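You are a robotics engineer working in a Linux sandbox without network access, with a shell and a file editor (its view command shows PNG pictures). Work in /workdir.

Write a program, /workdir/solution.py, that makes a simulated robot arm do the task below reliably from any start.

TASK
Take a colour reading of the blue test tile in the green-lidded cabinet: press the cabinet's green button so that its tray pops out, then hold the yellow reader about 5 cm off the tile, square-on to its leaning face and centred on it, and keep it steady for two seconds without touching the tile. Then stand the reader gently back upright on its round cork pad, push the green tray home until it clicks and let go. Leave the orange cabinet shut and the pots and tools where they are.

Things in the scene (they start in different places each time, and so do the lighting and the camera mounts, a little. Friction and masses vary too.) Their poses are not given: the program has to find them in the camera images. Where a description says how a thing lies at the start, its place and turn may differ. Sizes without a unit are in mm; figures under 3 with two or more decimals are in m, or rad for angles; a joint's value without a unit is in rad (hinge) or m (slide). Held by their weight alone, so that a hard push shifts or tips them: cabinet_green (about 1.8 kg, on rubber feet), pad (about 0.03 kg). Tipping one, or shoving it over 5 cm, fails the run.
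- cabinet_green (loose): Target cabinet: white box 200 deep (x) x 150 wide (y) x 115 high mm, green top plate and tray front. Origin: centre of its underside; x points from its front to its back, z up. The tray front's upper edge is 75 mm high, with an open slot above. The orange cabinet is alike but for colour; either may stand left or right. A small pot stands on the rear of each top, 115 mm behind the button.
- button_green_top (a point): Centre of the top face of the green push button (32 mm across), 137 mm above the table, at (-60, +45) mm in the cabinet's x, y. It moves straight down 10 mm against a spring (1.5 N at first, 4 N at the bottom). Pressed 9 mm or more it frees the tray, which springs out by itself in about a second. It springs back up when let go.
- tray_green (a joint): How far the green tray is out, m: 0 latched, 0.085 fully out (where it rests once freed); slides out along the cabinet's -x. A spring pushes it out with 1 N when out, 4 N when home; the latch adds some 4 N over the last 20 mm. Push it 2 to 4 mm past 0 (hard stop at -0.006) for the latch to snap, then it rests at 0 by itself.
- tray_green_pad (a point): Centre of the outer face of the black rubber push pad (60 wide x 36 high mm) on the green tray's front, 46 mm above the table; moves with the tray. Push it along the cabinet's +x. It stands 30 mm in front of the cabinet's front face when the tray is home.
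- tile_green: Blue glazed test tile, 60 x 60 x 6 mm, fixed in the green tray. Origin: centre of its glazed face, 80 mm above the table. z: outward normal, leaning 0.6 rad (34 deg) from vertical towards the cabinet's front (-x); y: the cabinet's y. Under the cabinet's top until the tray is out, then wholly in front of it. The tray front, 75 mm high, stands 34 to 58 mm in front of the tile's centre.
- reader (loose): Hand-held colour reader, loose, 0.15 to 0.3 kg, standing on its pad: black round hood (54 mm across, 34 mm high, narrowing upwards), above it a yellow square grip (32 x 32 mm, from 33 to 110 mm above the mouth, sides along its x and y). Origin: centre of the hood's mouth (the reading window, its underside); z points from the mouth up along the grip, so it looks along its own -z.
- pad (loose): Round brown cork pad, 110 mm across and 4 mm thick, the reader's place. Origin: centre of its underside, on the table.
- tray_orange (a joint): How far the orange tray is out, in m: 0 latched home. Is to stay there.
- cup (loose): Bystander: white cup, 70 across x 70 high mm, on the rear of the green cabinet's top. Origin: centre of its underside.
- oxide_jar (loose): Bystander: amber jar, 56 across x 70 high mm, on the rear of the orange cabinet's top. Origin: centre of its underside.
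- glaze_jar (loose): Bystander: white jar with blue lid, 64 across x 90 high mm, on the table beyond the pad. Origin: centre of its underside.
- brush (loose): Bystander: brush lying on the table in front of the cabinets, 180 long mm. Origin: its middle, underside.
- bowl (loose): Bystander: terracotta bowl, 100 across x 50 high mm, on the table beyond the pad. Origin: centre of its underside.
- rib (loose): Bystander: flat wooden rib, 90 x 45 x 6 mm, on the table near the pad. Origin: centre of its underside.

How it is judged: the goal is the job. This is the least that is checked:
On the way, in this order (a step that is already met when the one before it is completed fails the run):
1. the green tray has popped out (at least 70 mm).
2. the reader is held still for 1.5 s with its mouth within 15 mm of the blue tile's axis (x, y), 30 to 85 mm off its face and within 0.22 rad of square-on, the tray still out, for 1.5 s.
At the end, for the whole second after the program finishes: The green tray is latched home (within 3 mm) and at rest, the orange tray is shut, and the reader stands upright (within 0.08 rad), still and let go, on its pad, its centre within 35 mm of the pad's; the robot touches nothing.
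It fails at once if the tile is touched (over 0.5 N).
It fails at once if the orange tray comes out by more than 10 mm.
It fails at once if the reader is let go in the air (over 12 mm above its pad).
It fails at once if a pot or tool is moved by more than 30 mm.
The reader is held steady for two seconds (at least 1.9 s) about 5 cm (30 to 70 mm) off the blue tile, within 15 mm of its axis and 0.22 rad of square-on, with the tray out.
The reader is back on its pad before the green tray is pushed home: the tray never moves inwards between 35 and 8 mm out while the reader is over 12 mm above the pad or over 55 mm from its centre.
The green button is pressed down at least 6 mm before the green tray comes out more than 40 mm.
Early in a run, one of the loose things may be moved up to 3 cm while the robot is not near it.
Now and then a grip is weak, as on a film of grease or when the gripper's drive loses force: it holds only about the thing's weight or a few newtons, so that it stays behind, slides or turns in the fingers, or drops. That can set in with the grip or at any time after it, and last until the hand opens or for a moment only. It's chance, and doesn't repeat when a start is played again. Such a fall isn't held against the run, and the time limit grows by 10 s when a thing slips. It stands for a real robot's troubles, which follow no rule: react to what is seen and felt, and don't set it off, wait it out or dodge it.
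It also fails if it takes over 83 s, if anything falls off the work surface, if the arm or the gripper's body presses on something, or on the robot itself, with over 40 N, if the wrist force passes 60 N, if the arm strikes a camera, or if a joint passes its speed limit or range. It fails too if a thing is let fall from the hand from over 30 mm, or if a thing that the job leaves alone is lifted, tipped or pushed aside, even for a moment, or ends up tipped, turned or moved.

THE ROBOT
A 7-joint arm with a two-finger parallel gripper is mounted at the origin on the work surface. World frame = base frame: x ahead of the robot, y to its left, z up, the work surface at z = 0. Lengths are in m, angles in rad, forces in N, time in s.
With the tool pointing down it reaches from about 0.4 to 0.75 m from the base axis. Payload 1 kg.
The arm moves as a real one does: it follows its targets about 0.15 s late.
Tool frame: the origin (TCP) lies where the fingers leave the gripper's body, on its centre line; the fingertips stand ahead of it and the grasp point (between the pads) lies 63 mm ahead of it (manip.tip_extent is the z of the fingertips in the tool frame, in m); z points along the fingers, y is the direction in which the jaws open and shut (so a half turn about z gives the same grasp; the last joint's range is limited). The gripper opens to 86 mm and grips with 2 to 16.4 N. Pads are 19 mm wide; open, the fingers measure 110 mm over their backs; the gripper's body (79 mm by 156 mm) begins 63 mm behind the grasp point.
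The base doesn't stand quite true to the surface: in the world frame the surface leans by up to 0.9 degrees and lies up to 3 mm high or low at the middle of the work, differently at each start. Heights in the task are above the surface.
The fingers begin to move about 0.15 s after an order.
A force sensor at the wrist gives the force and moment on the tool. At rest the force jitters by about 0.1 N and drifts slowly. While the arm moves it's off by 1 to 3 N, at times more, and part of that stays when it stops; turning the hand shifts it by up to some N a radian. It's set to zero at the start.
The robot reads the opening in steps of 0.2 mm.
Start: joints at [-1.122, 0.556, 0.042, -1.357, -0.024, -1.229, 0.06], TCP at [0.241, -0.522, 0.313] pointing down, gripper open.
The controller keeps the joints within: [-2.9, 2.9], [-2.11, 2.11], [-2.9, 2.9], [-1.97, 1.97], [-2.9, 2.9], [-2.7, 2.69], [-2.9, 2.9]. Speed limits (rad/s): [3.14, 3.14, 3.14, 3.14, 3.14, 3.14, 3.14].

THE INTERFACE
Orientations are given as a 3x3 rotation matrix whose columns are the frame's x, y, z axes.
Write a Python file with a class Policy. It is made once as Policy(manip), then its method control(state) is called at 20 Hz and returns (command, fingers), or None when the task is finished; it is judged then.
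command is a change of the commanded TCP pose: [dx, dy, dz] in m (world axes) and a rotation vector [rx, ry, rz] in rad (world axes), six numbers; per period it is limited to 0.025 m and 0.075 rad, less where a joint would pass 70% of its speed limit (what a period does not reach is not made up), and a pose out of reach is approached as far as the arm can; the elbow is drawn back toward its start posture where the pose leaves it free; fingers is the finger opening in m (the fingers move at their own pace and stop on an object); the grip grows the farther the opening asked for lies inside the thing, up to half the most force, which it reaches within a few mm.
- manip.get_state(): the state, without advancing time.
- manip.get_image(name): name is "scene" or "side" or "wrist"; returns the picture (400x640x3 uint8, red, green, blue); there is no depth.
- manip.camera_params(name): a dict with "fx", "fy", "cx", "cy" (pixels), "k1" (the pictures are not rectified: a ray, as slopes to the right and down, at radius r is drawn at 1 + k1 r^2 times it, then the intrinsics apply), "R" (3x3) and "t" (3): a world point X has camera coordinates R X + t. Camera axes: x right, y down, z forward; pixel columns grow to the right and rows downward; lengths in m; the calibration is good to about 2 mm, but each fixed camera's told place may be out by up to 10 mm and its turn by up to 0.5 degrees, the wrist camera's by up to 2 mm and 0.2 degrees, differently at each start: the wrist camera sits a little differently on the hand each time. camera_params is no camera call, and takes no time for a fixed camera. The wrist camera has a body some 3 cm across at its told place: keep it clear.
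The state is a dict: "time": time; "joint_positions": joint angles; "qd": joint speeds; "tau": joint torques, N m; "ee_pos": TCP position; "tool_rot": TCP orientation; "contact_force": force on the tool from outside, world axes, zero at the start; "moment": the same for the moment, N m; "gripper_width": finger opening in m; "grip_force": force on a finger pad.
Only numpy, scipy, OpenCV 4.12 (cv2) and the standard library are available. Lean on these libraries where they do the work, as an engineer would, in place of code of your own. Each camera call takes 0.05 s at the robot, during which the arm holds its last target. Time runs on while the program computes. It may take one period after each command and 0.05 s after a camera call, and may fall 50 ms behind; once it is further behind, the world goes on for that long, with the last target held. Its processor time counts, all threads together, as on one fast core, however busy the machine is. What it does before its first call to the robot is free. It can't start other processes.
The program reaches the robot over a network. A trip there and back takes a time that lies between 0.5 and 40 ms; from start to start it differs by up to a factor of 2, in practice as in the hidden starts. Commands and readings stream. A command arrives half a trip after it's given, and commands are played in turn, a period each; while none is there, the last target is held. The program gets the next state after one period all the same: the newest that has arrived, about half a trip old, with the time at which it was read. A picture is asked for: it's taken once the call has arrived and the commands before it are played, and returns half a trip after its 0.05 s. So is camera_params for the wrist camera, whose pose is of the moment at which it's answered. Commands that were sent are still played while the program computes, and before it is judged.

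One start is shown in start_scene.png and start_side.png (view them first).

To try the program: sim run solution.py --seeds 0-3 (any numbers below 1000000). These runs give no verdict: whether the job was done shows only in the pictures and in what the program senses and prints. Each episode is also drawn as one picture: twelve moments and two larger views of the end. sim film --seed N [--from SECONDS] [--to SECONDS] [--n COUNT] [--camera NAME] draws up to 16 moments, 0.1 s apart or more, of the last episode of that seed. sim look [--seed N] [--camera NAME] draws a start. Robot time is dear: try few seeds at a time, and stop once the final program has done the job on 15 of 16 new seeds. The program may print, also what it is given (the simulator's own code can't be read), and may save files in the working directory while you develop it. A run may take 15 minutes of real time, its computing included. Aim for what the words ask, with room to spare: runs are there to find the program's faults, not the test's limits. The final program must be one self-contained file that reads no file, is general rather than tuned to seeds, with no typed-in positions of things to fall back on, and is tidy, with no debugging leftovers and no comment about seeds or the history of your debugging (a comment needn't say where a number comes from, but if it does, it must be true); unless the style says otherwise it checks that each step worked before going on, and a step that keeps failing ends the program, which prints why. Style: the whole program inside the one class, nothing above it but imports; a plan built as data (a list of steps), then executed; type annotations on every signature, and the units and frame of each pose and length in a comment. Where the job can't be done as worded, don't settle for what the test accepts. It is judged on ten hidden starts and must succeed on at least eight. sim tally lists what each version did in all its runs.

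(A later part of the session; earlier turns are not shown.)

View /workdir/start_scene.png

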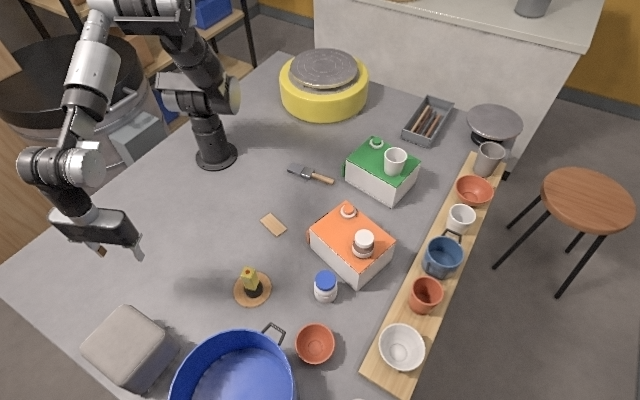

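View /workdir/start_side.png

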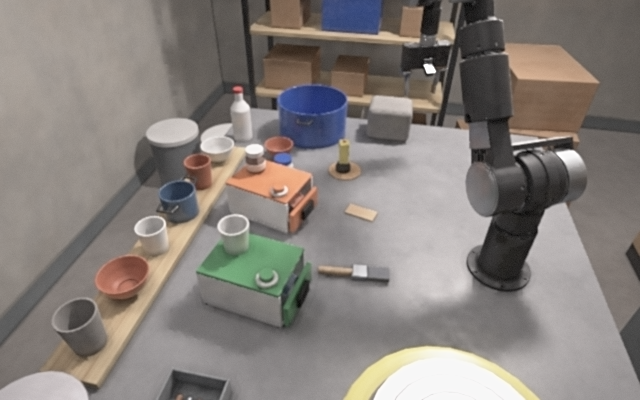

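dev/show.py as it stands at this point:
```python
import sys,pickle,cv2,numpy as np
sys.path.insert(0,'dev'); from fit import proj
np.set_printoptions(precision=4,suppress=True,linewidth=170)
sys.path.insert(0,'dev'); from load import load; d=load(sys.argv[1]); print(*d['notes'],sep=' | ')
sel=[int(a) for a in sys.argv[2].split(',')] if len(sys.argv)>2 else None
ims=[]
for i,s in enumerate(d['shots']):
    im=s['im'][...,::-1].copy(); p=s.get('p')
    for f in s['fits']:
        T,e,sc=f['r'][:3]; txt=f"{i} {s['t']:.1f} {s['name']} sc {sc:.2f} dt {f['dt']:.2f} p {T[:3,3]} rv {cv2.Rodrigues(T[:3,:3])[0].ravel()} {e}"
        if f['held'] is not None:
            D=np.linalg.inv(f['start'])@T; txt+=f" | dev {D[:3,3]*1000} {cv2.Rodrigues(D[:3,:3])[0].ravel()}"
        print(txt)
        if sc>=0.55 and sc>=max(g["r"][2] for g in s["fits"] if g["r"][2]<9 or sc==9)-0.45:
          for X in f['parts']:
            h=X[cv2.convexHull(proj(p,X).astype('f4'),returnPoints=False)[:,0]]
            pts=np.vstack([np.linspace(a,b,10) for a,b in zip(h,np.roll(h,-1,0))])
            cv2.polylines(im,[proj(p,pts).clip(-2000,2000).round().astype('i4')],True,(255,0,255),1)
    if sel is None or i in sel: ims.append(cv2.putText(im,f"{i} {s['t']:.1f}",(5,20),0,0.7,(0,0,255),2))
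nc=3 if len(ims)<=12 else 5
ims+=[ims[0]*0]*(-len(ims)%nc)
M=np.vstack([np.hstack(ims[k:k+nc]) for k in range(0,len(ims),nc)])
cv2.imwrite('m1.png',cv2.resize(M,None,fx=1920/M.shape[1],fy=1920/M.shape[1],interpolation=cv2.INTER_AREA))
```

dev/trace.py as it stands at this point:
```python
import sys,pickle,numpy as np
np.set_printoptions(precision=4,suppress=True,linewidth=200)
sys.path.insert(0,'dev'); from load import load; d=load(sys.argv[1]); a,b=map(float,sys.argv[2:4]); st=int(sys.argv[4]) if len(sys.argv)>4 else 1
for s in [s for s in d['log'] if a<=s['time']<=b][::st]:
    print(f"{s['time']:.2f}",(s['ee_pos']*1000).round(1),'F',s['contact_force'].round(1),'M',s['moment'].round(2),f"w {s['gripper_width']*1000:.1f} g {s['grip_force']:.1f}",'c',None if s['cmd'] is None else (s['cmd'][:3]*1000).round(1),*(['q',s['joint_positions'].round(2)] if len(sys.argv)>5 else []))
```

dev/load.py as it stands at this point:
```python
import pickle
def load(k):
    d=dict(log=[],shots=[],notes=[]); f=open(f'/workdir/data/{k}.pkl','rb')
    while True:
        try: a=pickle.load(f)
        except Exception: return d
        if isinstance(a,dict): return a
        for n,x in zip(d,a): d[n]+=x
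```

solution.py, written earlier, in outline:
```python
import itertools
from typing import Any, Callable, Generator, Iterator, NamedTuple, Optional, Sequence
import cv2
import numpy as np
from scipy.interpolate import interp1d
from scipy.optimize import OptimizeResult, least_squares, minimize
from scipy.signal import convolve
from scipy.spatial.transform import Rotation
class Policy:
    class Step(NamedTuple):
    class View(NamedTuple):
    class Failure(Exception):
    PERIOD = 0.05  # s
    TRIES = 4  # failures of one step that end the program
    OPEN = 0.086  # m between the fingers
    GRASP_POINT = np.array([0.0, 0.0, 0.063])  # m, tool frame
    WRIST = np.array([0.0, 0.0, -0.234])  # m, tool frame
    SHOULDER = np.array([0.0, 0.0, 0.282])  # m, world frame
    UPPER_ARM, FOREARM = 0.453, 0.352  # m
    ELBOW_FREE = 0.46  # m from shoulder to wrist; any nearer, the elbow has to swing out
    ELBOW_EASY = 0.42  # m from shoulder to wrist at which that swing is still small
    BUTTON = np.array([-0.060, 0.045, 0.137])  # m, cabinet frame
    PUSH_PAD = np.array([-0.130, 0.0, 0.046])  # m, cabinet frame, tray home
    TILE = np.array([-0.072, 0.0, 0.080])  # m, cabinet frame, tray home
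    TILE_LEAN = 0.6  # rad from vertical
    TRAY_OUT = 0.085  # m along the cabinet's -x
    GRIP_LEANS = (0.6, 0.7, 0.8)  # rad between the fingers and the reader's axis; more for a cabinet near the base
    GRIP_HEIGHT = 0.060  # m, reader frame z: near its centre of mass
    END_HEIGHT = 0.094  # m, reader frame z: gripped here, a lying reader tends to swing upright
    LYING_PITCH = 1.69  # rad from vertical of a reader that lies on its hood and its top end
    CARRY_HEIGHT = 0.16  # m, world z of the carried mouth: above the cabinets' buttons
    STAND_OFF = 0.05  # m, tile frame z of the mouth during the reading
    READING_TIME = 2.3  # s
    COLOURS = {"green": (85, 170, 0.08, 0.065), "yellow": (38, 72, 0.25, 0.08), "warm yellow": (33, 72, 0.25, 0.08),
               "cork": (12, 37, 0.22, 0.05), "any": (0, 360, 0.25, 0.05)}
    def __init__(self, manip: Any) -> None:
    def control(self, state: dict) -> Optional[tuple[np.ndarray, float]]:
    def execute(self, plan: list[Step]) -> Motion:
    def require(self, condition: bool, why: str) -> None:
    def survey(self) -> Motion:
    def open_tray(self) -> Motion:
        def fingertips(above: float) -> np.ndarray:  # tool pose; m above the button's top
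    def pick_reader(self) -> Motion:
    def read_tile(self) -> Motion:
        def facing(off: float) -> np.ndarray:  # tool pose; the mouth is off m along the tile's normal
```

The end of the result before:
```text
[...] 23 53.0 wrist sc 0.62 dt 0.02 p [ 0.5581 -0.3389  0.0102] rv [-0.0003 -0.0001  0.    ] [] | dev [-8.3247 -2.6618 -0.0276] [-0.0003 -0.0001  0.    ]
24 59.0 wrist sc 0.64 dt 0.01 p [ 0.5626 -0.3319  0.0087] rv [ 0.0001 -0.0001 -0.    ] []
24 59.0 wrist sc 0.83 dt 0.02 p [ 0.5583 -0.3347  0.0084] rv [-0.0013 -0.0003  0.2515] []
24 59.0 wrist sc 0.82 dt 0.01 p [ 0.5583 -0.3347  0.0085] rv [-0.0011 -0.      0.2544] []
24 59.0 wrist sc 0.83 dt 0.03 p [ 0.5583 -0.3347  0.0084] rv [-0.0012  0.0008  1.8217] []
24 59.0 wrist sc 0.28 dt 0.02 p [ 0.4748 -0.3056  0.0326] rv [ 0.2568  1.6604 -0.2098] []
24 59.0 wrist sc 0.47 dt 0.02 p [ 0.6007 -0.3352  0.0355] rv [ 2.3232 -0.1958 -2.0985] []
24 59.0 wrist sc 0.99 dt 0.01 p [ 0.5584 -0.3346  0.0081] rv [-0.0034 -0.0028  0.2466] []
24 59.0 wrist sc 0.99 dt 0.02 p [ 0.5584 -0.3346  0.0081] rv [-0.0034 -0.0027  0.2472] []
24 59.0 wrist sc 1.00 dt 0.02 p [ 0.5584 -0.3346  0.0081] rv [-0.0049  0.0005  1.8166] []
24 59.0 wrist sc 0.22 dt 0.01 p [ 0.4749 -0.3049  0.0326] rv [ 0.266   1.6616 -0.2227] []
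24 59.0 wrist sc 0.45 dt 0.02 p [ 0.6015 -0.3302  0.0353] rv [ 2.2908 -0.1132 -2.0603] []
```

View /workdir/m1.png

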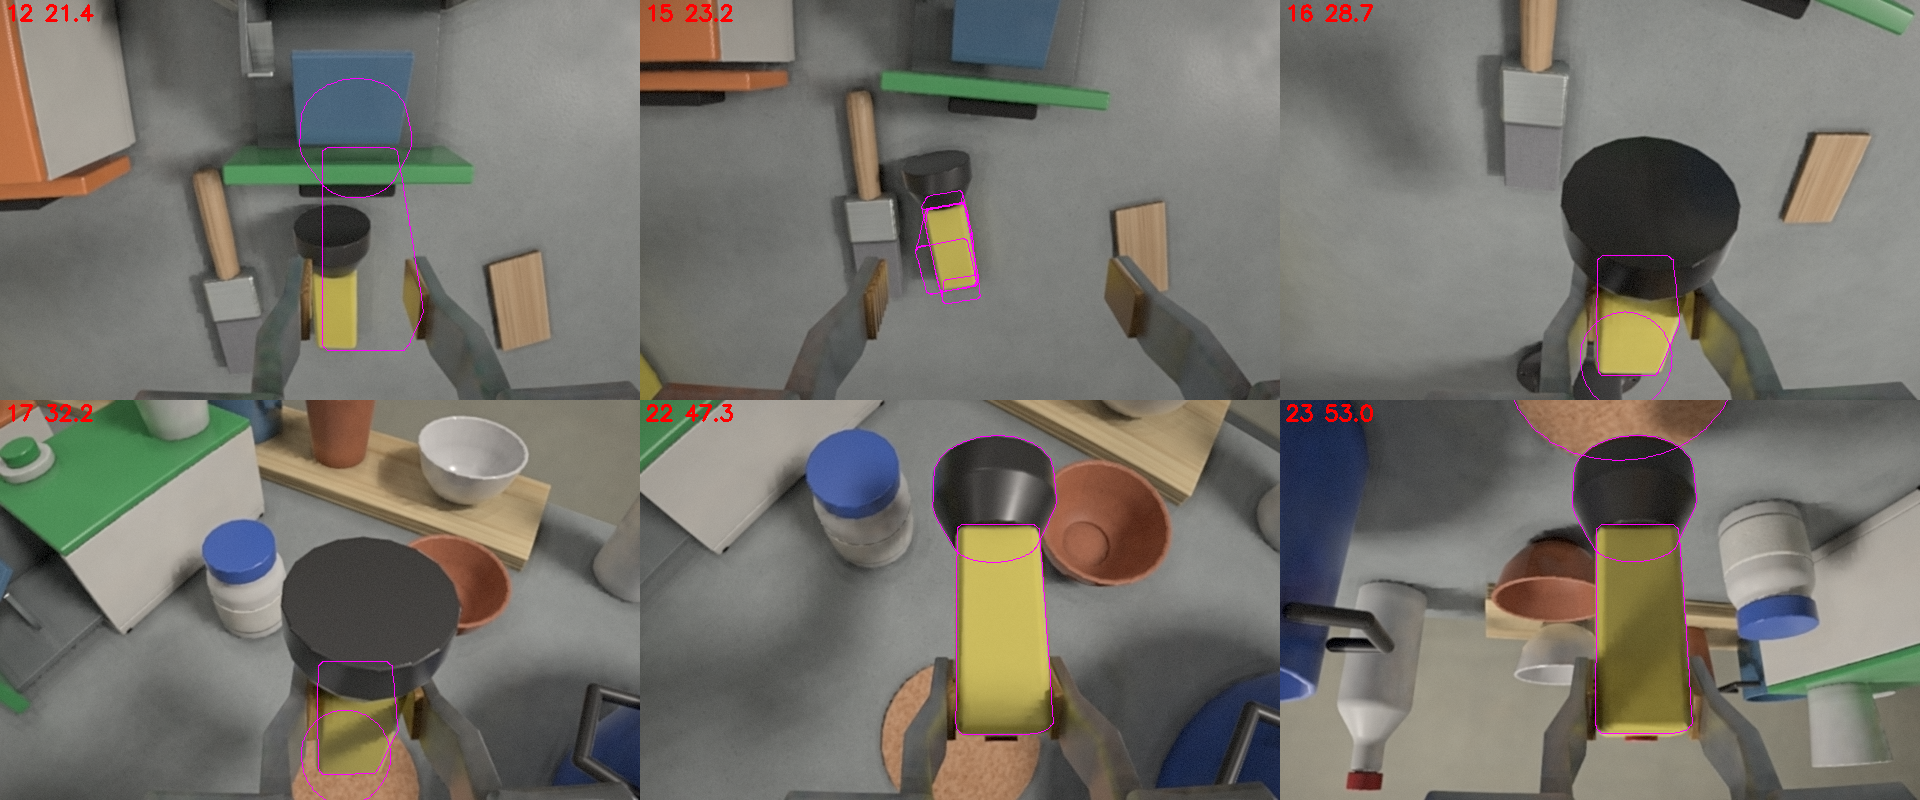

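```bash
cd /workdir && cat dev/replay.py; cat dev/iklying.py
```

```bash
cd /workdir && python3 dev/show.py g_0 | grep -v "sc 9" | cut -c1-150 | tail -32; python3 dev/trace.py g_0 33 41.5 5
```

View /workdir/m1.png

```text
import sys,cv2,numpy as np,glob
sys.path.insert(0,'.'); sys.path.insert(0,'dev')
from solution import Policy as P
from load import load
np.set_printoptions(precision=1,suppress=True,linewidth=200)
class M:
    tip_extent=0.0749
    def get_image(s,n): return s.s['im']
    def camera_params(s,n): return s.s['p']
class Q(P):
    def fit(s,*a): r=P.fit(s,*a); s.sc.append(r[2]); return r
m=M(); rng=np.random.default_rng(0)
for f in sorted(sum([glob.glob(f'data/{t}_*.pkl') for t in sys.argv[1:]],[])):
    k=f[5:-4]; d=load(k); out=[];rd=[]
    for s in d['shots']:
        if s['name']!='wrist': continue
        c=[f for f in s['fits'] if len(f['r'][1])==1]; o=[f for f in s['fits'] if len(f['r'][1])==0]
        m.s=s; p=Q(m); p.sc=[]; v=p.look('w')
        if c:
            T=max(c,key=lambda f:f['r'][2])['r'][0]; res=[]
            for a in [None,*(rng.random()*6+np.arange(4)*1.57)]:
                S=T if a is None else P.rigid(np.eye(3),(.03*np.cos(a),.03*np.sin(a),0))@T@p.pose(yaw=rng.uniform(-.08,.08))
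                ok=p.fit_cabinet([v],p.around(S),*(((0.,.085),.008,.5) if (len(c) in (2,4,6)) else ((.085,),.001,.5)))
                if a is None: sc=max(p.sc); T1=p.cabinet if ok else T; tr=p.tray
                else: res.append(f"{np.linalg.norm((p.cabinet-T1)[:3,3])*1e3:.0f}" if ok else 'X')
            out.append(f"{sc:.2f} t{tr*1e3:.0f} {(T1-T)[:3,3]*1e3} z{T1[2,3]*1e3:.1f} [{' '.join(res)}]")
        r=[f for f in o if np.ptp(f['parts'][0][:,2])>.005]
        if r:
            T=max(r,key=lambda f:f['r'][2])['r'][0]; p.fit_pad(v,T[:3,3],.005)
            if p.pad is None: p.pad=np.eye(4)
            F=[f for b in p.yellow_blobs(v,800) if cv2.minEnclosingCircle(b)[1]<75 and np.linalg.norm((p.on_level(v,b,.05).mean(0)-p.apply(T,np.array([0,0,.07])))[:2])<.05 for f in p.fit_reader(v,b)]
            p.sc=[f[0] for f in F]; p.reader=max(F,key=lambda f:f[0])[1]; rd.append(f"{np.round(p.sc,2).tolist()} {(p.reader-T)[:3,3]*1e3} dyaw {(np.arctan2(*(T[:3,:3].T@p.reader[:3,:3])[[1,0],0])+.785)%1.5708-.785:.2f}")
    print(k,'felt z',round((min(s['ee_pos'][2] for s in d['log'] if s['time']<7)+.010-.0749-.137)*1e3,1),*out,sep=' | '); print('    ',*rd,sep=' | ')
import sys,pickle,numpy as np
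sys.path.insert(0,'.'); sys.path.insert(0,'dev')
from iksim import *
rng=np.random.default_rng(int(sys.argv[1]))
EXT=np.array([[.094,-.015,-.07],[.094,-.015,-.055],[-.085,0,-.04],[.04,.078,0],[-.04,.078,0],[.04,-.078,0],[-.04,-.078,0]])
for n in range(30):
    k=rng.integers(14); d=pickle.load(open(f'data/start_{k}.pkl','rb'))
    a=Arm(d); p=P(a); drive(p,a,p.survey()); r=p.spot_reader(); p.tray=0.085; p.pad=p.pose((r[0],r[1],0.004))
    g=p.apply(p.cabinet,np.array([-.27,0,0])); f=rng.uniform(0.15,1); c=r+(g-r)*f+rng.normal(0,.03,3); yaw=rng.uniform(-np.pi,np.pi)
    p.reader=p.pose((c[0],c[1],.021),yaw+np.arctan2(c[1],c[0]),1.69)@p.pose((0,0,-.06)); droop=n%2
    p.look=lambda n:None; p.track=lambda v,h:h; p.fit_pad=lambda *a:None; first=[]
    def firm(v):
        x,y,h,l=p.grip_numbers(p.held); first.append(l)
        if droop and len(first)==1: p.held=np.linalg.inv(p.aim(np.eye(4),(x,y,h),-(l-np.sign(l)*.8),.063))
        return True
    p.hold_is_firm=firm; near=p.apply(p.reader,np.array([0,0,.07]))
    try:
        drive(p,a,p.travel(p.aim(p.radial(near),(max(0,.42-np.hypot(*near[:2])),0,.27),0,0))); a.hist=[]; t0=a.t
        drive(p,a,p.grasp_reader()); t1=a.t; drive(p,a,p.stand_reader()); T=p.tool(); az=np.degrees(np.angle(np.exp(1j*(np.arctan2(-T[1,2],-T[0,2])-np.arctan2(r[1],r[0]))))); cost=p.awkwardness(T)
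        drive(p,a,p.travel(p.aim(p.radial(r),(0,0,.27),0,0))); res=f'ok az {az:.0f} cost {cost:.1f}'
    except P.Failure as e: res=str(e); t1=a.t
    H=np.array(a.hist); low=min(p.apply(fk(q)[0],EXT)[:,2].min() for q in H)
    print(f'r {np.hypot(*near[:2]):.2f} topdir {np.degrees(yaw):4.0f} droop {droop} lean {first[0] if first else 0:5.2f} T {t1-t0:.1f} {a.t-t1:.1f} lost {a.lost*1e3:4.0f} low {low:.3f}',H.min(0)[2:],H.max(0)[2:],res)
```

```text
11 18.4 wrist sc 0.27 dt 0.01 p [ 0.5042 -0.2374  0.0268] rv [-2.1067  0.4922  1.814 ] []
11 18.4 wrist sc 0.99 dt 0.01 p [ 0.4676 -0.2213  0.005 ] rv [-0.0066 -0.007  -0.1051] []
11 18.4 wrist sc 0.99 dt 0.02 p [ 0.4676 -0.2213  0.005 ] rv [-0.0064 -0.0069 -0.1046] []
11 18.4 wrist sc 0.99 dt 0.01 p [ 0.4676 -0.2213  0.0051] rv [-0.0104 -0.0003  1.4651] []
11 18.4 wrist sc 0.29 dt 0.02 p [ 0.3851 -0.181   0.0317] rv [ 0.3701  1.6394 -0.2953] []
11 18.4 wrist sc 0.28 dt 0.01 p [ 0.5035 -0.2391  0.0257] rv [-2.097   0.5236  1.797 ] []
14 26.9 wrist sc 0.92 dt 0.03 p [0.634  0.0099 0.0005] rv [-0.0011  0.0069  0.1429] [-0.] | dev [-0.1077  1.7637 -0.4041] [ 0.0001  0.0052 -0.0017]
23 35.0 wrist sc 0.28 dt 0.02 p [ 0.3907 -0.1533  0.0031] rv [ 0.0013 -0.0022  0.086 ] []
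23 35.0 wrist sc 0.43 dt 0.03 p [ 0.3888 -0.1524  0.0033] rv [ 0.0017 -0.0028  0.2872] []
23 35.0 wrist sc 0.27 dt 0.02 p [ 0.3908 -0.1533  0.0031] rv [-0.0008 -0.0025  1.6447] []
23 35.0 wrist sc 0.96 dt 0.02 p [ 0.3072 -0.1638  0.0243] rv [-0.2971  1.6761  0.2105] []
23 35.0 wrist sc 0.80 dt 0.01 p [ 0.4425 -0.1226  0.0244] rv [ 2.202   0.2643 -1.9268] []
26 41.4 wrist sc 0.50 dt 0.02 p [ 0.2954 -0.1191  0.0043] rv [0.0019 0.0022 0.5389] []
26 41.4 wrist sc 0.50 dt 0.02 p [ 0.2955 -0.1191  0.0043] rv [0.0017 0.0024 0.537 ] []
26 41.4 wrist sc 0.49 dt 0.02 p [ 0.2954 -0.1191  0.0044] rv [0.0017 0.0024 0.5436] []
26 41.4 wrist sc 0.97 dt 0.02 p [ 0.1774 -0.1317  0.0235] rv [-0.4648  1.5894  0.4634] []
26 41.4 wrist sc 0.84 dt 0.02 p [ 0.2955 -0.0603  0.0264] rv [ 2.1119  0.4693 -1.799 ] []
26 41.4 wrist sc 0.50 dt 0.02 p [ 0.2954 -0.1191  0.0043] rv [0.0019 0.0022 0.5389] []
26 41.4 wrist sc 0.50 dt 0.02 p [ 0.2955 -0.1191  0.0043] rv [0.0017 0.0024 0.537 ] []
26 41.4 wrist sc 0.49 dt 0.02 p [ 0.2954 -0.1191  0.0044] rv [0.0017 0.0024 0.5436] []
26 41.4 wrist sc 0.97 dt 0.01 p [ 0.1774 -0.1317  0.0235] rv [-0.4648  1.5894  0.4634] []
26 41.4 wrist sc 0.84 dt 0.02 p [ 0.2955 -0.0603  0.0264] rv [ 2.1119  0.4693 -1.799 ] []
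29 43.0 wrist sc 0.48 dt 0.03 p [ 0.2947 -0.1031  0.003 ] rv [-0.0031  0.0028  0.6232] []
29 43.0 wrist sc 0.48 dt 0.03 p [ 0.2948 -0.1031  0.003 ] rv [-0.0032  0.0029  0.6244] []
29 43.0 wrist sc 0.36 dt 0.02 p [ 0.2643 -0.0925  0.0037] rv [-0.0001 -0.0017  0.7907] []
29 43.0 wrist sc 0.97 dt 0.02 p [ 0.1777 -0.1286  0.0199] rv [-0.4233  1.5405  0.4365] []
29 43.0 wrist sc 0.82 dt 0.02 p [ 0.2951 -0.0597  0.0263] rv [ 2.1064  0.5086 -1.7952] []
29 43.0 wrist sc 0.48 dt 0.03 p [ 0.2947 -0.1031  0.003 ] rv [-0.0031  0.0028  0.6232] []
29 43.0 wrist sc 0.48 dt 0.03 p [ 0.2948 -0.1031  0.003 ] rv [-0.0032  0.0029  0.6244] []
29 43.0 wrist sc 0.36 dt 0.02 p [ 0.2643 -0.0925  0.0037] rv [-0.0001 -0.0017  0.7907] []
29 43.0 wrist sc 0.97 dt 0.02 p [ 0.1777 -0.1286  0.0199] rv [-0.4233  1.5405  0.4365] []
29 43.0 wrist sc 0.82 dt 0.02 p [ 0.2951 -0.0597  0.0263] rv [ 2.1064  0.5086 -1.7952] []
33.00 [ 455.1 -123.5  273.2] F [ 0.3 -0.1  0.3] M [-0.26 -0.26 -0.  ] w 36.0 g 0.0 c [  1.6 -10.    0.1]
33.25 [ 463.5 -172.4  273.9] F [ 0.3 -0.9  0.8] M [-0.33 -0.19 -0.01] w 4.5 g 0.0 c [0. 0. 0.]
33.64 [ 465.7 -187.4  272.6] F [-0.3 -0.   0.7] M [-0.35 -0.13  0.01] w 0.5 g 0.0 c [-0.9  0.4 -0.1]
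33.89 [ 461.3 -188.   273.2] F [-0.  -0.6  0.8] M [-0.31 -0.16 -0.  ] w 24.5 g 0.0 c [-4.2  1.8 -0.2]
34.14 [ 443.6 -182.1  273.6] F [0.6 0.5 0.5] M [-0.24 -0.13  0.01] w 70.0 g 0.0 c [-4.3  1.8 -0.3]
34.39 [ 424.  -170.3  273. ] F [ 0.9 -0.6  1.3] M [-0.13 -0.1  -0.  ] w 85.5 g 0.0 c [-4.2  1.8 -0.2]
34.64 [ 402.7 -161.1  272.7] F [-0.4  0.1  1.3] M [-0.05 -0.02 -0.  ] w 85.5 g 0.0 c [-0.9  0.4 -0.1]
34.89 [ 392.4 -157.1  272.7] F [-0.   0.3  1.4] M [-0.01  0.02 -0.01] w 85.5 g 0.0 c [0. 0. 0.]
35.37 [ 391.1 -157.8  271.3] F [ 0.  -0.3  0.8] M [-0.02  0.01 -0.01] w 85.5 g 0.0 c [ 0.8  0.7 -1.8]
35.62 [ 391.4 -158.   265.4] F [-0.9 -1.   2.3] M [-0.05  0.04 -0.01] w 71.1 g 0.0 c [ 3.6  3.  -7.9]
35.87 [ 405.5 -144.9  231.5] F [-0.6 -0.8  1.1] M [-0.   -0.06  0.  ] w 70.0 g 0.0 c [ 3.5  3.4 -8.1]
36.12 [ 423.3 -128.6  191.4] F [ 0.8 -0.1  0.9] M [ 0.04 -0.14  0.  ] w 70.0 g 0.0 c [ 1.4  1.4 -3.2]
36.37 [ 434.3 -116.9  166.9] F [-0.1  0.5  0.4] M [ 0.09 -0.17 -0.  ] w 70.0 g 0.0 c [0. 0. 0.]
36.62 [ 438.2 -113.5  165.4] F [ 0.4 -0.   1. ] M [ 0.1  -0.17 -0.  ] w 70.0 g 0.0 c [-0.1 -0.1 -0.5]
36.87 [ 436.9 -115.6  163.8] F [-0.3  0.3  0.9] M [ 0.09 -0.14 -0.01] w 70.0 g 0.0 c [-1.4 -0.8 -5. ]
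37.12 [ 432.9 -118.8  144.9] F [ 0.6 -0.1  0.4] M [ 0.08 -0.15 -0.01] w 70.0 g 0.0 c [-1.6 -0.8 -5.5]
37.37 [ 424.2 -122.7  117.6] F [ 0.3 -0.6  0.6] M [ 0.08 -0.15 -0.  ] w 70.0 g 0.0 c [-0.6 -0.3 -2.2]
37.62 [ 419.  -125.   101.4] F [-0.1 -0.5  0.4] M [ 0.07 -0.17 -0.  ] w 70.0 g 0.0 c [0. 0. 0.]
37.87 [ 418.4 -125.2   99.9] F [ 0.4 -0.2  1. ] M [ 0.08 -0.16 -0.  ] w 70.0 g 0.0 c [-0.4 -0.1 -1.4]
38.12 [ 418.2 -125.6   95.9] F [ 0.6 -0.5  1.1] M [ 0.08 -0.17 -0.01] w 70.0 g 0.0 c [-0.4 -0.1 -1.4]
38.37 [ 415.8 -126.    88.9] F [ 0.1 -0.5  0.9] M [ 0.08 -0.15 -0.  ] w 70.0 g 0.0 c [-0.4 -0.1 -1.4]
38.62 [ 413.9 -126.4   82. ] F [ 0.3 -0.   0.7] M [ 0.08 -0.15 -0.  ] w 70.0 g 0.0 c [0. 0. 0.]
38.87 [ 413.1 -126.4   80.2] F [ 0.2 -0.3  0.8] M [ 0.08 -0.16 -0.  ] w 70.0 g 0.0 c [0. 0. 0.]
39.12 [ 412.3 -126.3   80. ] F [ 0.3 -0.5  0.8] M [ 0.08 -0.16  0.01] w 36.9 g 0.0 c [0. 0. 0.]
39.37 [ 411.6 -126.2   80.1] F [ 0.2 -0.1  2.6] M [ 0.12 -0.07 -0.02] w 1.1 g 0.8 c [0. 0. 0.]
39.77 [ 413.1 -126.6   80.2] F [ 0.3 -0.5  1.9] M [ 0.05 -0.06 -0.01] w 0.5 g 0.5 c [1.2 0.5 4.1]
40.02 [ 414.4 -124.6   90.9] F [-0.3  0.3 -0.4] M [ 0.09 -0.14 -0.01] w 24.5 g 0.0 c [ 2.6  1.2 18.6]
40.27 [ 428.6 -121.3  165.8] F [-0.7 -0.1  1.3] M [ 0.08 -0.18 -0.  ] w 70.0 g 0.0 c [-1.3 -1.4 12. ]
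40.52 [ 429.7 -119.3  237.1] F [0.2 1.2 2.1] M [ 0.12 -0.15 -0.  ] w 85.5 g 0.0 c [-3.2 -3.1  1.5]
40.77 [ 416.6 -134.1  257.7] F [ 0.6 -0.6  0.9] M [ 0.04 -0.1  -0.  ] w 85.5 g 0.0 c [-3.2 -2.9  1.5]
41.02 [ 400.5 -148.9  266.1] F [-0.3 -0.2  1.6] M [-0.01 -0.02 -0.  ] w 85.5 g 0.0 c [-0.7 -0.6  0.3]
41.27 [ 392.3 -155.7  269.8] F [ 0.3 -0.3  0.3] M [-0.    0.02 -0.01] w 85.5 g 0.0 c [0. 0. 0.]
```

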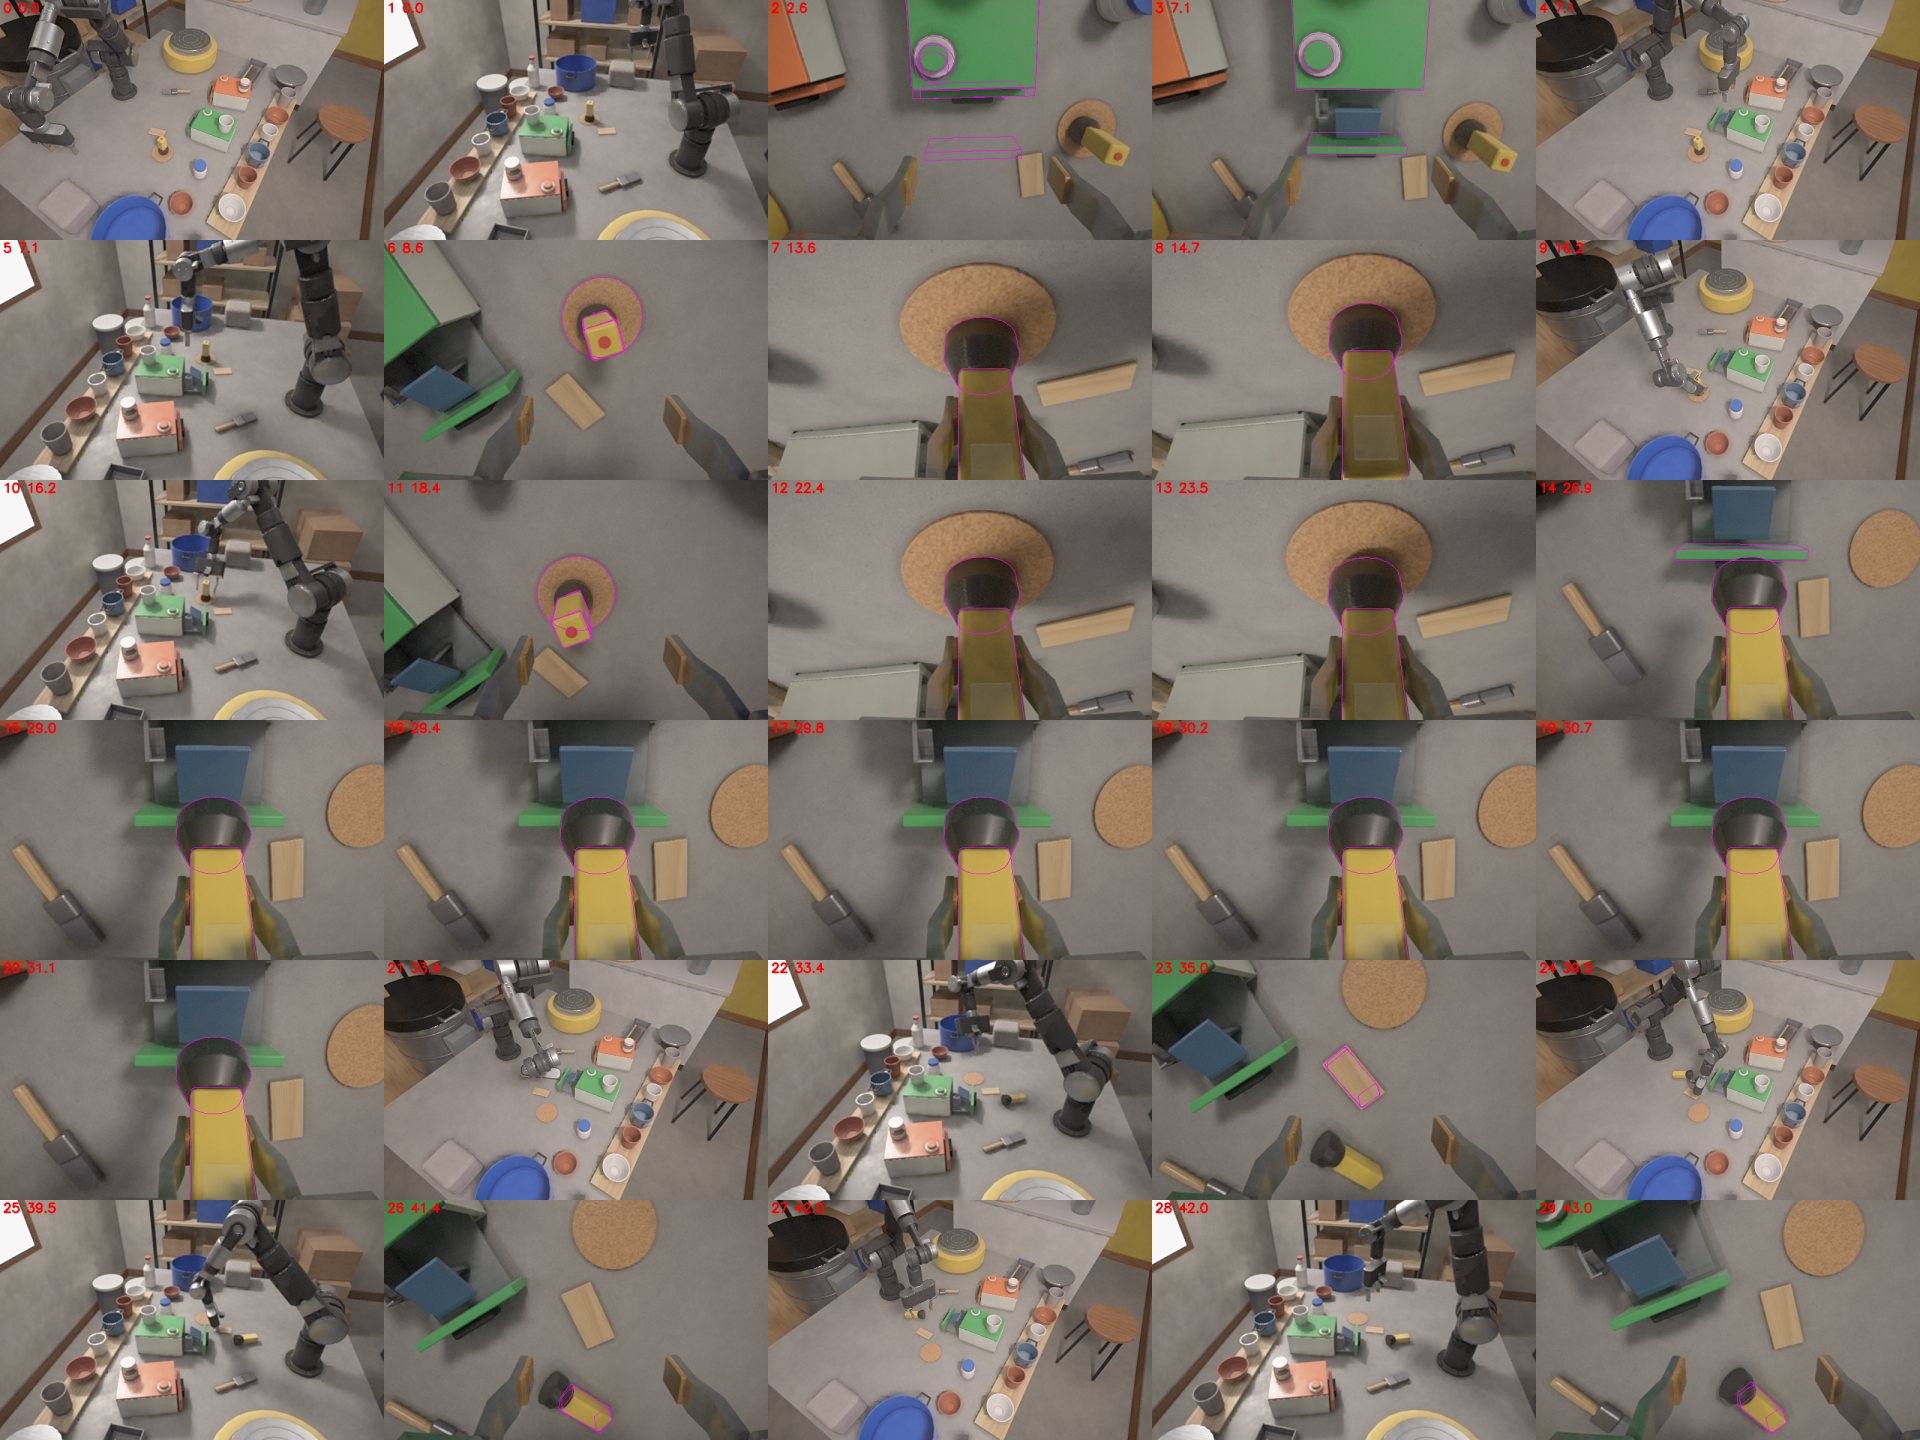

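```bash
cd /workdir && cat > dev/hood.py <<'E'
import sys,cv2,numpy as np,glob,time
sys.path.insert(0,'.'); sys.path.insert(0,'dev')
from solution import Policy as P
from load import load
class M:
    tip_extent=0.0749
    def get_image(s,n): return s.s['im']
    def camera_params(s,n): return s.s['p']
class Q(P):
    def fit(s,*a): r=P.fit(s,*a); s.sc.append(r[2]); return r
    def contrast(s,*a): r=P.contrast(s,*a); s.c.append(r); return r
m=M()
for f in sorted(sum([glob.glob(f'data/{t}_*.pkl') for t in sys.argv[1:]],[])):
    k=f[5:-4]; d=load(k)
    for i,s in enumerate(d['shots']):
        r=[f for f in s['fits'] if len(f['r'][1])==0 and np.ptp(f['parts'][0][:,2])>.005]
        if s['name']!='wrist' or not r or s['state']['gripper_width']<.05: continue
        m.s=s; p=Q(m); v=p.look('w'); p.pad=p.pose((0,0,.004)); out=[]
        for b in p.yellow_blobs(v,800):
            if cv2.minEnclosingCircle(b)[1]>=75: continue
            p.sc=[];p.c=[]; list(p.fit_reader(v,b)); j=int(np.argmax(np.add(p.sc,p.c)[:3]))
            out.append(str((p.on_level(v,b,.05).mean(0)[:2]*1e3).astype(int))+' '+' '.join(f"{p.sc[n]:.2f}/{p.c[n]:+.2f}" for n in (j,3,4)))
        print(k,i,*out,sep=' | ')
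E
python3 dev/hood.py c d e f g
```

```text
c_0 | 6 | [ 457 -215] 1.00/+0.41 0.47/-0.03 0.41/-0.01 | [ 391 -151] 0.44/+0.11 0.95/-0.09 0.90/-0.08 | [ 457 -215] 0.85/+0.41 0.28/-0.08 0.40/-0.00
c_0 | 17 | [ 456 -223] 1.00/+0.51 0.29/+0.17 0.69/+0.01 | [ 393 -157] 0.41/+0.19 0.89/-0.11 0.90/-0.06 | [ 457 -223] 0.96/+0.51 0.25/+0.17 0.54/+0.01
c_2656 | 6 | [ 472 -213] 0.93/+0.54 0.51/+0.11 0.45/+0.12 | [ 472 -213] 1.00/+0.54 0.50/+0.10 0.37/+0.14
c_2656 | 17 | [ 472 -216] 0.96/+0.58 0.56/+0.14 0.72/+0.09 | [ 473 -216] 1.00/+0.58 0.50/+0.16 0.64/+0.09
c_3648 | 6 | [ 503 -361] 1.00/+0.55 0.35/+0.03 0.49/+0.10 | [ 502 -361] 0.96/+0.56 0.32/+0.03 0.45/+0.10
c_3648 | 18 | [ 487 -353] 0.96/+0.61 0.21/+0.10 0.52/+0.06 | [ 487 -353] 0.98/+0.62 0.19/+0.10 0.47/+0.04
c_3664 | 6 | [ 392 -362] 0.95/+0.59 0.22/+0.07 0.33/+0.45 | [ 392 -361] 1.00/+0.60 0.17/+0.09 0.25/+0.39
c_3664 | 18 | [ 374 -356] 1.00/+0.59 0.53/+0.08 0.67/+0.15 | [ 374 -356] 1.00/+0.60 0.33/+0.12 0.50/+0.16
c_3776 | 6 | [ 553 -317] 1.00/+0.49 0.23/+0.08 0.50/+0.02 | [ 553 -317] 1.00/+0.49 0.23/+0.08 0.46/+0.01
c_3776 | 18 | [ 545 -323] 0.93/+0.47 0.29/+0.06 0.68/+0.12 | [ 545 -323] 1.00/+0.48 0.25/+0.06 0.60/+0.11
c_4624 | 6 | [ 508 -362] 1.00/+0.57 0.29/+0.03 0.35/+0.27 | [ 508 -362] 0.95/+0.57 0.20/+0.07 0.32/+0.26
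c_4624 | 18 | [ 507 -370] 0.94/+0.57 0.21/+0.09 0.36/+0.22 | [ 508 -369] 1.00/+0.56 0.20/+0.10 0.42/+0.06
c_4672 | 6 | [ 431 -264] 0.99/+0.51 0.28/+0.04 0.30/+0.33 | [ 435 -266] 1.00/+0.51 0.23/+0.01 0.34/+0.19
c_4672 | 17 | [ 430 -266] 1.00/+0.56 0.50/-0.01 0.49/-0.03 | [ 437 -270] 0.99/+0.56 0.25/+0.09 0.58/+0.01
c_9456 | 6 | [ 431 -412] 1.00/+0.48 0.50/-0.09 0.42/+0.12 | [ 431 -412] 1.00/+0.47 0.50/-0.08 0.39/+0.11
c_9456 | 18 | [ 429 -421] 0.98/+0.54 0.22/+0.13 0.58/-0.06 | [ 429 -421] 1.00/+0.54 0.24/+0.13 0.31/-0.00
d_3648 | 9 | [ 502 -362] 1.00/+0.56 0.29/+0.03 0.44/+0.09 | [ 501 -362] 0.92/+0.57 0.31/+0.03 0.45/+0.10
d_3648 | 14 | [233 327] 0.38/+0.02 0.98/+0.08 0.94/+0.16 | [440   9] 0.22/+0.21 0.98/+0.06 1.00/+0.84 | [233 327] 0.38/+0.02 0.98/+0.08 0.94/+0.16 | [440   9] 0.22/+0.21 0.98/+0.06 1.00/+0.84
d_3648 | 18 | [ 493 -353] 0.94/+0.60 0.22/+0.07 0.21/+0.17 | [ 493 -353] 1.00/+0.60 0.21/+0.07 0.20/+0.19
d_3648 | 30 | [ 488 -352] 0.92/+0.60 0.21/+0.07 0.19/+0.28 | [ 488 -352] 0.99/+0.60 0.23/+0.07 0.22/+0.28
d_3664 | 6 | [ 393 -362] 0.94/+0.60 0.20/+0.08 0.29/+0.40 | [ 392 -361] 0.99/+0.61 0.19/+0.09 0.25/+0.40
d_3664 | 11 | [ 602 -230] 0.47/-0.15 1.00/+0.78 1.00/+0.15 | [ 602 -230] 0.47/-0.15 1.00/+0.77 1.00/+0.16
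d_3664 | 15 | [ 408 -351] 0.17/+0.09 0.97/+0.17 0.99/+0.81 | [ 408 -352] 0.23/+0.12 0.98/+0.16 0.99/+0.80
d_3664 | 18 | [ 408 -346] 0.18/-0.11 1.00/+0.09 0.95/+0.71 | [ 408 -346] 0.21/-0.11 1.00/+0.09 0.94/+0.71
d_3664 | 21 | [ 406 -344] 0.20/-0.12 1.00/+0.09 0.89/+0.74 | [ 406 -345] 0.22/-0.12 1.00/+0.09 0.90/+0.74
d_3664 | 24 | [ 402 -341] 0.18/-0.14 1.00/+0.05 0.88/+0.70 | [ 402 -341] 0.20/-0.13 0.99/+0.07 0.87/+0.77
d_4624 | 6 | [ 507 -361] 1.00/+0.58 0.22/+0.07 0.35/+0.28 | [ 507 -362] 1.00/+0.58 0.23/+0.07 0.32/+0.27
d_4624 | 19 | [318 404] 0.18/-0.01 0.25/+0.02 0.25/-0.05 | [563 173] 0.16/-0.00 0.34/+0.14 0.35/+0.25 | [318 404] 0.18/-0.01 0.25/+0.02 0.25/-0.05 | [510  26] 0.43/+0.07 0.64/-0.05 0.43/+0.07 | [563 173] 0.16/-0.01 0.32/+0.14 0.35/+0.23
d_4624 | 22 | [321 402] 0.61/+0.16 0.62/-0.13 0.57/+0.01 | [563 174] 0.14/+0.01 0.33/+0.15 0.34/+0.25 | [321 402] 0.61/+0.16 0.62/-0.13 0.57/+0.01 | [511  26] 0.51/+0.07 0.44/+0.21 0.45/+0.07 | [563 175] 0.16/+0.01 0.33/+0.14 0.35/+0.23
d_4624 | 25 | [320 402] 0.59/+0.13 0.61/-0.14 0.55/+0.02 | [563 174] 0.17/+0.01 0.33/+0.15 0.38/+0.26 | [320 402] 0.59/+0.13 0.61/-0.14 0.55/+0.02 | [511  22] 0.37/+0.17 0.34/+0.10 0.33/+0.08 | [563 174] 0.16/+0.01 0.33/+0.15 0.38/+0.24
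d_4624 | 28 | [319 401] 0.32/+0.13 0.60/-0.14 0.55/+0.02 | [563 174] 0.17/+0.01 0.33/+0.15 0.38/+0.28 | [319 401] 0.32/+0.13 0.60/-0.14 0.55/+0.02 | [510  22] 0.50/+0.04 0.30/+0.12 0.43/+0.05 | [563 174] 0.16/+0.01 0.33/+0.15 0.40/+0.25
d_4672 | 6 | [ 431 -264] 0.99/+0.51 0.27/+0.03 0.32/+0.33 | [ 436 -266] 1.00/+0.52 0.51/+0.02 0.38/+0.18
d_4672 | 11 | [275  79] 0.43/-0.11 0.95/-0.09 0.84/+0.69 | [275  79] 0.43/-0.11 0.96/-0.09 0.84/+0.69
d_4672 | 14 | [277  80] 0.43/+0.07 0.97/-0.08 0.83/+0.69 | [277  80] 0.43/+0.07 0.97/-0.08 0.83/+0.70
d_4672 | 19 | [ 458 -369] 0.21/+0.12 1.00/+0.92 0.98/+0.28 | [ 457 -369] 0.27/+0.14 1.00/+0.93 0.97/+0.28
d_4672 | 22 | [ 457 -369] 0.29/+0.14 1.00/+0.92 0.97/+0.29 | [ 457 -369] 0.28/+0.15 1.00/+0.93 0.92/+0.29
e_112 | 6 | [ 367 -300] 0.99/+0.44 0.49/+0.06 0.71/+0.20 | [ 371 -301] 0.96/+0.45 0.41/+0.01 0.55/+0.16
e_112 | 11 | [ 368 -301] 0.71/+0.51 0.42/+0.00 0.53/+0.16 | [ 367 -300] 0.96/+0.53 0.31/+0.00 0.47/+0.14
e_112 | 16 | [ 365 -302] 0.72/+0.50 0.37/+0.00 0.49/+0.16 | [ 364 -302] 0.96/+0.53 0.31/+0.01 0.49/+0.15
e_112 | 28 | [ 373 -296] 0.73/+0.46 0.33/+0.01 0.64/+0.02 | [ 374 -296] 1.00/+0.47 0.29/+0.14 0.40/+0.04
e_1744 | 6 | [ 404 -225] 0.84/+0.42 0.33/+0.01 0.33/+0.18 | [ 403 -225] 1.00/+0.43 0.29/+0.01 0.36/+0.15
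e_1744 | 18 | [ 398 -228] 1.00/+0.37 0.36/+0.13 0.69/+0.08 | [ 398 -229] 1.00/+0.39 0.28/+0.13 0.64/+0.09
e_2144 | 6 | [ 397 -356] 1.00/+0.45 0.50/-0.03 0.63/-0.08 | [ 245 -375] 0.57/-0.09 0.59/+0.04 0.57/-0.04 | [ 414 -239] 0.20/+0.10 0.53/-0.03 0.51/-0.02 | [ 398 -355] 0.74/+0.44 0.31/+0.26 0.37/-0.02
e_2144 | 18 | [ 386 -367] 1.00/+0.49 0.20/-0.04 0.32/+0.12 | [ 245 -390] 0.38/-0.07 0.48/-0.02 0.43/-0.03 | [ 432 -240] 0.60/-0.09 0.73/+0.24 0.79/-0.07 | [ 386 -367] 1.00/+0.49 0.21/-0.03 0.32/+0.05
e_2752 | 6 | [ 438 -400] 0.94/+0.64 0.55/-0.01 0.43/+0.31 | [ 456 -253] 0.35/-0.12 0.38/+0.25 0.42/-0.00 | [ 438 -400] 1.00/+0.63 0.51/-0.01 0.35/+0.31
e_2752 | 18 | [ 442 -406] 0.82/+0.61 0.30/+0.04 0.29/+0.22 | [ 441 -404] 1.00/+0.61 0.21/+0.04 0.25/+0.39
e_3264 | 6 | [ 423 -412] 0.90/+0.66 0.48/+0.01 0.50/+0.12 | [ 423 -412] 1.00/+0.66 0.50/+0.03 0.60/+0.11
e_3264 | 18 | [ 428 -412] 0.85/+0.65 0.27/+0.03 0.28/+0.35 | [ 426 -410] 0.95/+0.65 0.15/+0.04 0.42/+0.18
e_400 | 6 | [ 473 -256] 0.97/+0.65 0.23/+0.03 0.31/+0.32 | [ 414 -173] 0.40/+0.14 0.92/+0.02 0.82/-0.01 | [ 473 -256] 1.00/+0.65 0.22/+0.04 0.35/+0.23
e_400 | 18 | [ 476 -261] 1.00/+0.65 0.25/+0.09 0.60/+0.16 | [ 414 -180] 0.27/+0.15 0.74/+0.07 0.61/+0.15 | [ 476 -261] 1.00/+0.65 0.23/+0.09 0.54/+0.13
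e_6320 | 6 | [ 396 -435] 1.00/+0.56 0.29/+0.09 0.63/+0.12 | [ 396 -435] 1.00/+0.55 0.49/+0.05 0.62/+0.12
e_6320 | 18 | [ 388 -439] 0.95/+0.59 0.24/+0.04 0.52/+0.09 | [ 388 -439] 1.00/+0.59 0.25/+0.05 0.47/+0.09
e_7856 | 6 | [ 506 -387] 0.84/+0.52 0.27/+0.33 0.37/+0.06 | [ 505 -385] 0.97/+0.52 0.20/+0.33 0.33/-0.05
e_7856 | 17 | [ 504 -371] 0.92/+0.52 0.37/+0.31 0.71/+0.05 | [ 505 -371] 1.00/+0.52 0.30/+0.31 0.65/+0.06
e_8160 | 6 | [ 476 -386] 1.00/+0.51 0.23/+0.05 0.32/+0.13 | [ 395 -220] 0.54/+0.04 0.64/+0.01 0.76/+0.17 | [ 475 -386] 0.96/+0.50 0.24/+0.05 0.32/+0.13
e_8160 | 18 | [ 479 -390] 0.91/+0.52 0.31/+0.05 0.25/+0.09 | [ 407 -224] 0.35/-0.07 0.63/+0.01 0.71/+0.14 | [ 479 -389] 1.00/+0.53 0.23/+0.06 0.17/+0.17
e_8688 | 6 | [ 386 -289] 1.00/+0.50 0.32/-0.03 0.33/-0.03 | [ 217 -322] 0.41/-0.06 0.33/-0.01 0.40/+0.04 | [ 412 -202] 0.23/+0.12 0.97/+0.07 0.94/+0.01 | [ 385 -289] 0.98/+0.51 0.29/-0.03 0.29/-0.04
e_8688 | 17 | [ 387 -280] 1.00/+0.47 0.21/+0.09 0.22/+0.20 | [ 247 -324] 0.41/-0.04 0.27/+0.08 0.35/-0.02 | [ 415 -203] 0.33/+0.09 0.88/-0.03 0.93/-0.05 | [ 387 -280] 1.00/+0.48 0.19/+0.08 0.21/+0.20
e_8736 | 7 | [ 362 -214] 1.00/+0.38 0.46/+0.12 0.41/+0.07 | [ 362 -214] 0.98/+0.39 0.42/+0.12 0.61/+0.07
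e_8736 | 19 | [ 351 -210] 1.00/+0.42 0.28/+0.11 0.64/+0.10 | [ 351 -209] 0.99/+0.43 0.21/+0.11 0.53/+0.09
e_9616 | 6 | [ 486 -398] 0.98/+0.61 0.55/-0.03 0.59/-0.12 | [ 395 -211] 0.64/-0.02 0.86/+0.01 0.82/-0.02 | [ 485 -398] 0.97/+0.60 0.49/-0.03 0.49/-0.11
e_9616 | 18 | [ 477 -397] 0.98/+0.60 0.16/+0.09 0.21/+0.25 | [ 399 -212] 0.60/+0.04 0.91/+0.15 0.88/-0.04 | [ 332 -431] 0.48/+0.04 0.31/+0.11 0.36/+0.03 | [ 477 -397] 0.98/+0.60 0.15/+0.09 0.24/+0.24
f_112 | 6 | [ 367 -300] 1.00/+0.44 0.35/+0.04 0.76/+0.20 | [ 371 -301] 1.00/+0.44 0.38/+0.01 0.56/+0.17
f_112 | 17 | [ 374 -294] 0.76/+0.43 0.41/-0.02 0.46/-0.02 | [ 376 -294] 1.00/+0.45 0.21/+0.09 0.47/-0.00
f_1744 | 6 | [ 403 -225] 0.92/+0.43 0.39/+0.01 0.37/+0.17 | [ 403 -225] 1.00/+0.44 0.21/+0.04 0.32/+0.14
f_1744 | 17 | [ 405 -226] 0.96/+0.41 0.33/+0.09 0.42/-0.01 | [ 404 -227] 1.00/+0.41 0.19/+0.08 0.45/-0.05
f_2752 | 6 | [ 438 -400] 0.94/+0.63 0.32/+0.08 0.44/+0.33 | [ 456 -253] 0.36/-0.10 0.41/+0.14 0.48/+0.04 | [ 438 -400] 1.00/+0.63 0.29/+0.08 0.40/+0.32
f_2752 | 18 | [ 442 -405] 0.82/+0.61 0.30/+0.04 0.27/+0.18 | [ 440 -403] 1.00/+0.61 0.23/+0.04 0.23/+0.47
f_8160 | 6 | [ 476 -386] 1.00/+0.51 0.25/+0.05 0.31/+0.13 | [ 395 -220] 0.52/+0.03 0.63/+0.00 0.74/+0.16 | [ 476 -386] 0.97/+0.52 0.22/+0.06 0.31/+0.13
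f_8160 | 18 | [ 480 -389] 0.97/+0.52 0.26/+0.03 0.19/+0.15 | [ 408 -226] 0.44/-0.11 0.79/+0.01 0.71/+0.12 | [ 480 -389] 1.00/+0.53 0.24/+0.03 0.19/+0.15
f_8736 | 6 | [ 363 -214] 1.00/+0.36 0.47/+0.10 0.63/+0.06 | [ 362 -214] 0.99/+0.38 0.25/+0.10 0.40/+0.08
f_8736 | 17 | [ 351 -208] 1.00/+0.42 0.23/+0.07 0.49/+0.07 | [ 351 -208] 1.00/+0.43 0.23/+0.06 0.44/+0.06
g_0 | 6 | [ 457 -215] 1.00/+0.41 0.48/-0.01 0.40/-0.01 | [390 -77] 0.51/+0.11 0.35/+0.07 0.36/-0.06 | [ 390 -151] 0.42/+0.11 0.94/-0.05 0.90/-0.08 | [ 457 -215] 0.83/+0.41 0.27/-0.07 0.43/+0.10
g_0 | 11 | [ 453 -212] 0.94/+0.55 0.51/+0.18 0.24/+0.14 | [ 394 -161] 0.44/+0.07 0.69/-0.09 0.74/-0.00 | [ 453 -212] 0.99/+0.55 0.30/+0.08 0.26/+0.15
g_0 | 23 | [ 256 -101] 0.49/-0.06 0.97/+0.02 0.84/+0.87 | [ 256 -101] 0.49/-0.06 0.97/+0.02 0.84/+0.87 | [ 382 -145] 0.43/-0.06 0.96/-0.04 0.79/-0.02
g_0 | 26 | [ 256 -100] 0.50/-0.08 0.97/+0.03 0.84/+0.88 | [338 155] 0.28/-0.03 0.31/+0.08 0.30/+0.05 | [ 256 -100] 0.50/-0.08 0.97/+0.03 0.84/+0.88 | [ 243 -231] 0.45/+0.14 0.44/+0.10 0.45/-0.05 | [328 -39] 0.52/-0.13 0.37/-0.24 0.46/-0.09 | [ 384 -152] 0.51/-0.29 0.99/-0.03 0.84/-0.03
g_0 | 29 | [256 -95] 0.48/-0.02 0.97/-0.09 0.82/+0.85 | [256 -95] 0.48/-0.02 0.97/-0.09 0.82/+0.85 | [ 387 -142] 0.30/-0.07 0.99/-0.07 0.82/-0.08
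g_2656 | 6 | [ 472 -214] 0.94/+0.51 0.45/+0.08 0.46/+0.12 | [ 472 -214] 1.00/+0.51 0.50/+0.10 0.36/+0.13
g_2656 | 16 | [219 324] 0.33/+0.24 0.99/-0.05 0.97/+0.21 | [361  43] 0.43/+0.15 0.95/+0.16 0.91/+0.64 | [219 324] 0.18/+0.18 1.00/-0.03 0.97/+0.21 | [361  43] 0.43/+0.15 0.95/+0.16 0.91/+0.64
g_2656 | 19 | [ 475 -216] 0.92/+0.54 0.22/+0.07 0.29/+0.20 | [ 475 -216] 1.00/+0.54 0.20/+0.07 0.26/+0.20
g_2656 | 30 | [ 476 -216] 0.99/+0.56 0.55/+0.17 0.74/+0.06 | [ 476 -216] 1.00/+0.57 0.50/+0.17 0.64/+0.08
g_3776 | 6 | [ 553 -316] 1.00/+0.49 0.23/+0.07 0.53/-0.01 | [ 552 -317] 1.00/+0.50 0.22/+0.07 0.47/-0.00
g_3776 | 15 | [369  17] 0.73/-0.07 0.99/-0.07 0.82/+0.03 | [369  17] 0.73/-0.07 0.99/-0.07 0.82/+0.03
g_3776 | 18 | [ 606 -314] 0.14/-0.06 0.98/+0.05 1.00/+0.82 | [ 606 -314] 0.15/-0.07 0.98/+0.05 1.00/+0.83
g_3776 | 21 | [ 607 -312] 0.35/-0.24 1.00/-0.23 0.88/+0.44 | [ 607 -313] 0.48/-0.39 1.00/-0.24 0.92/+0.40
g_3776 | 24 | [ 545 -328] 0.87/+0.48 0.31/+0.04 0.48/+0.16 | [ 545 -328] 1.00/+0.48 0.24/+0.04 0.43/+0.13
g_9456 | 6 | [ 431 -412] 0.98/+0.48 0.51/-0.05 0.39/+0.11 | [ 431 -412] 0.99/+0.47 0.52/-0.05 0.37/+0.11
g_9456 | 11 | [ 547 -274] 0.29/+0.05 0.98/+0.85 0.95/+0.10 | [ 547 -274] 0.29/+0.05 0.98/+0.85 0.95/+0.10
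g_9456 | 14 | [ 430 -408] 0.92/+0.53 0.23/+0.08 0.52/+0.09 | [ 430 -408] 0.99/+0.53 0.24/+0.08 0.49/+0.08
g_9456 | 26 | [ 431 -413] 0.91/+0.51 0.22/+0.14 0.54/+0.08 | [ 431 -412] 0.99/+0.51 0.22/+0.14 0.48/+0.07
```

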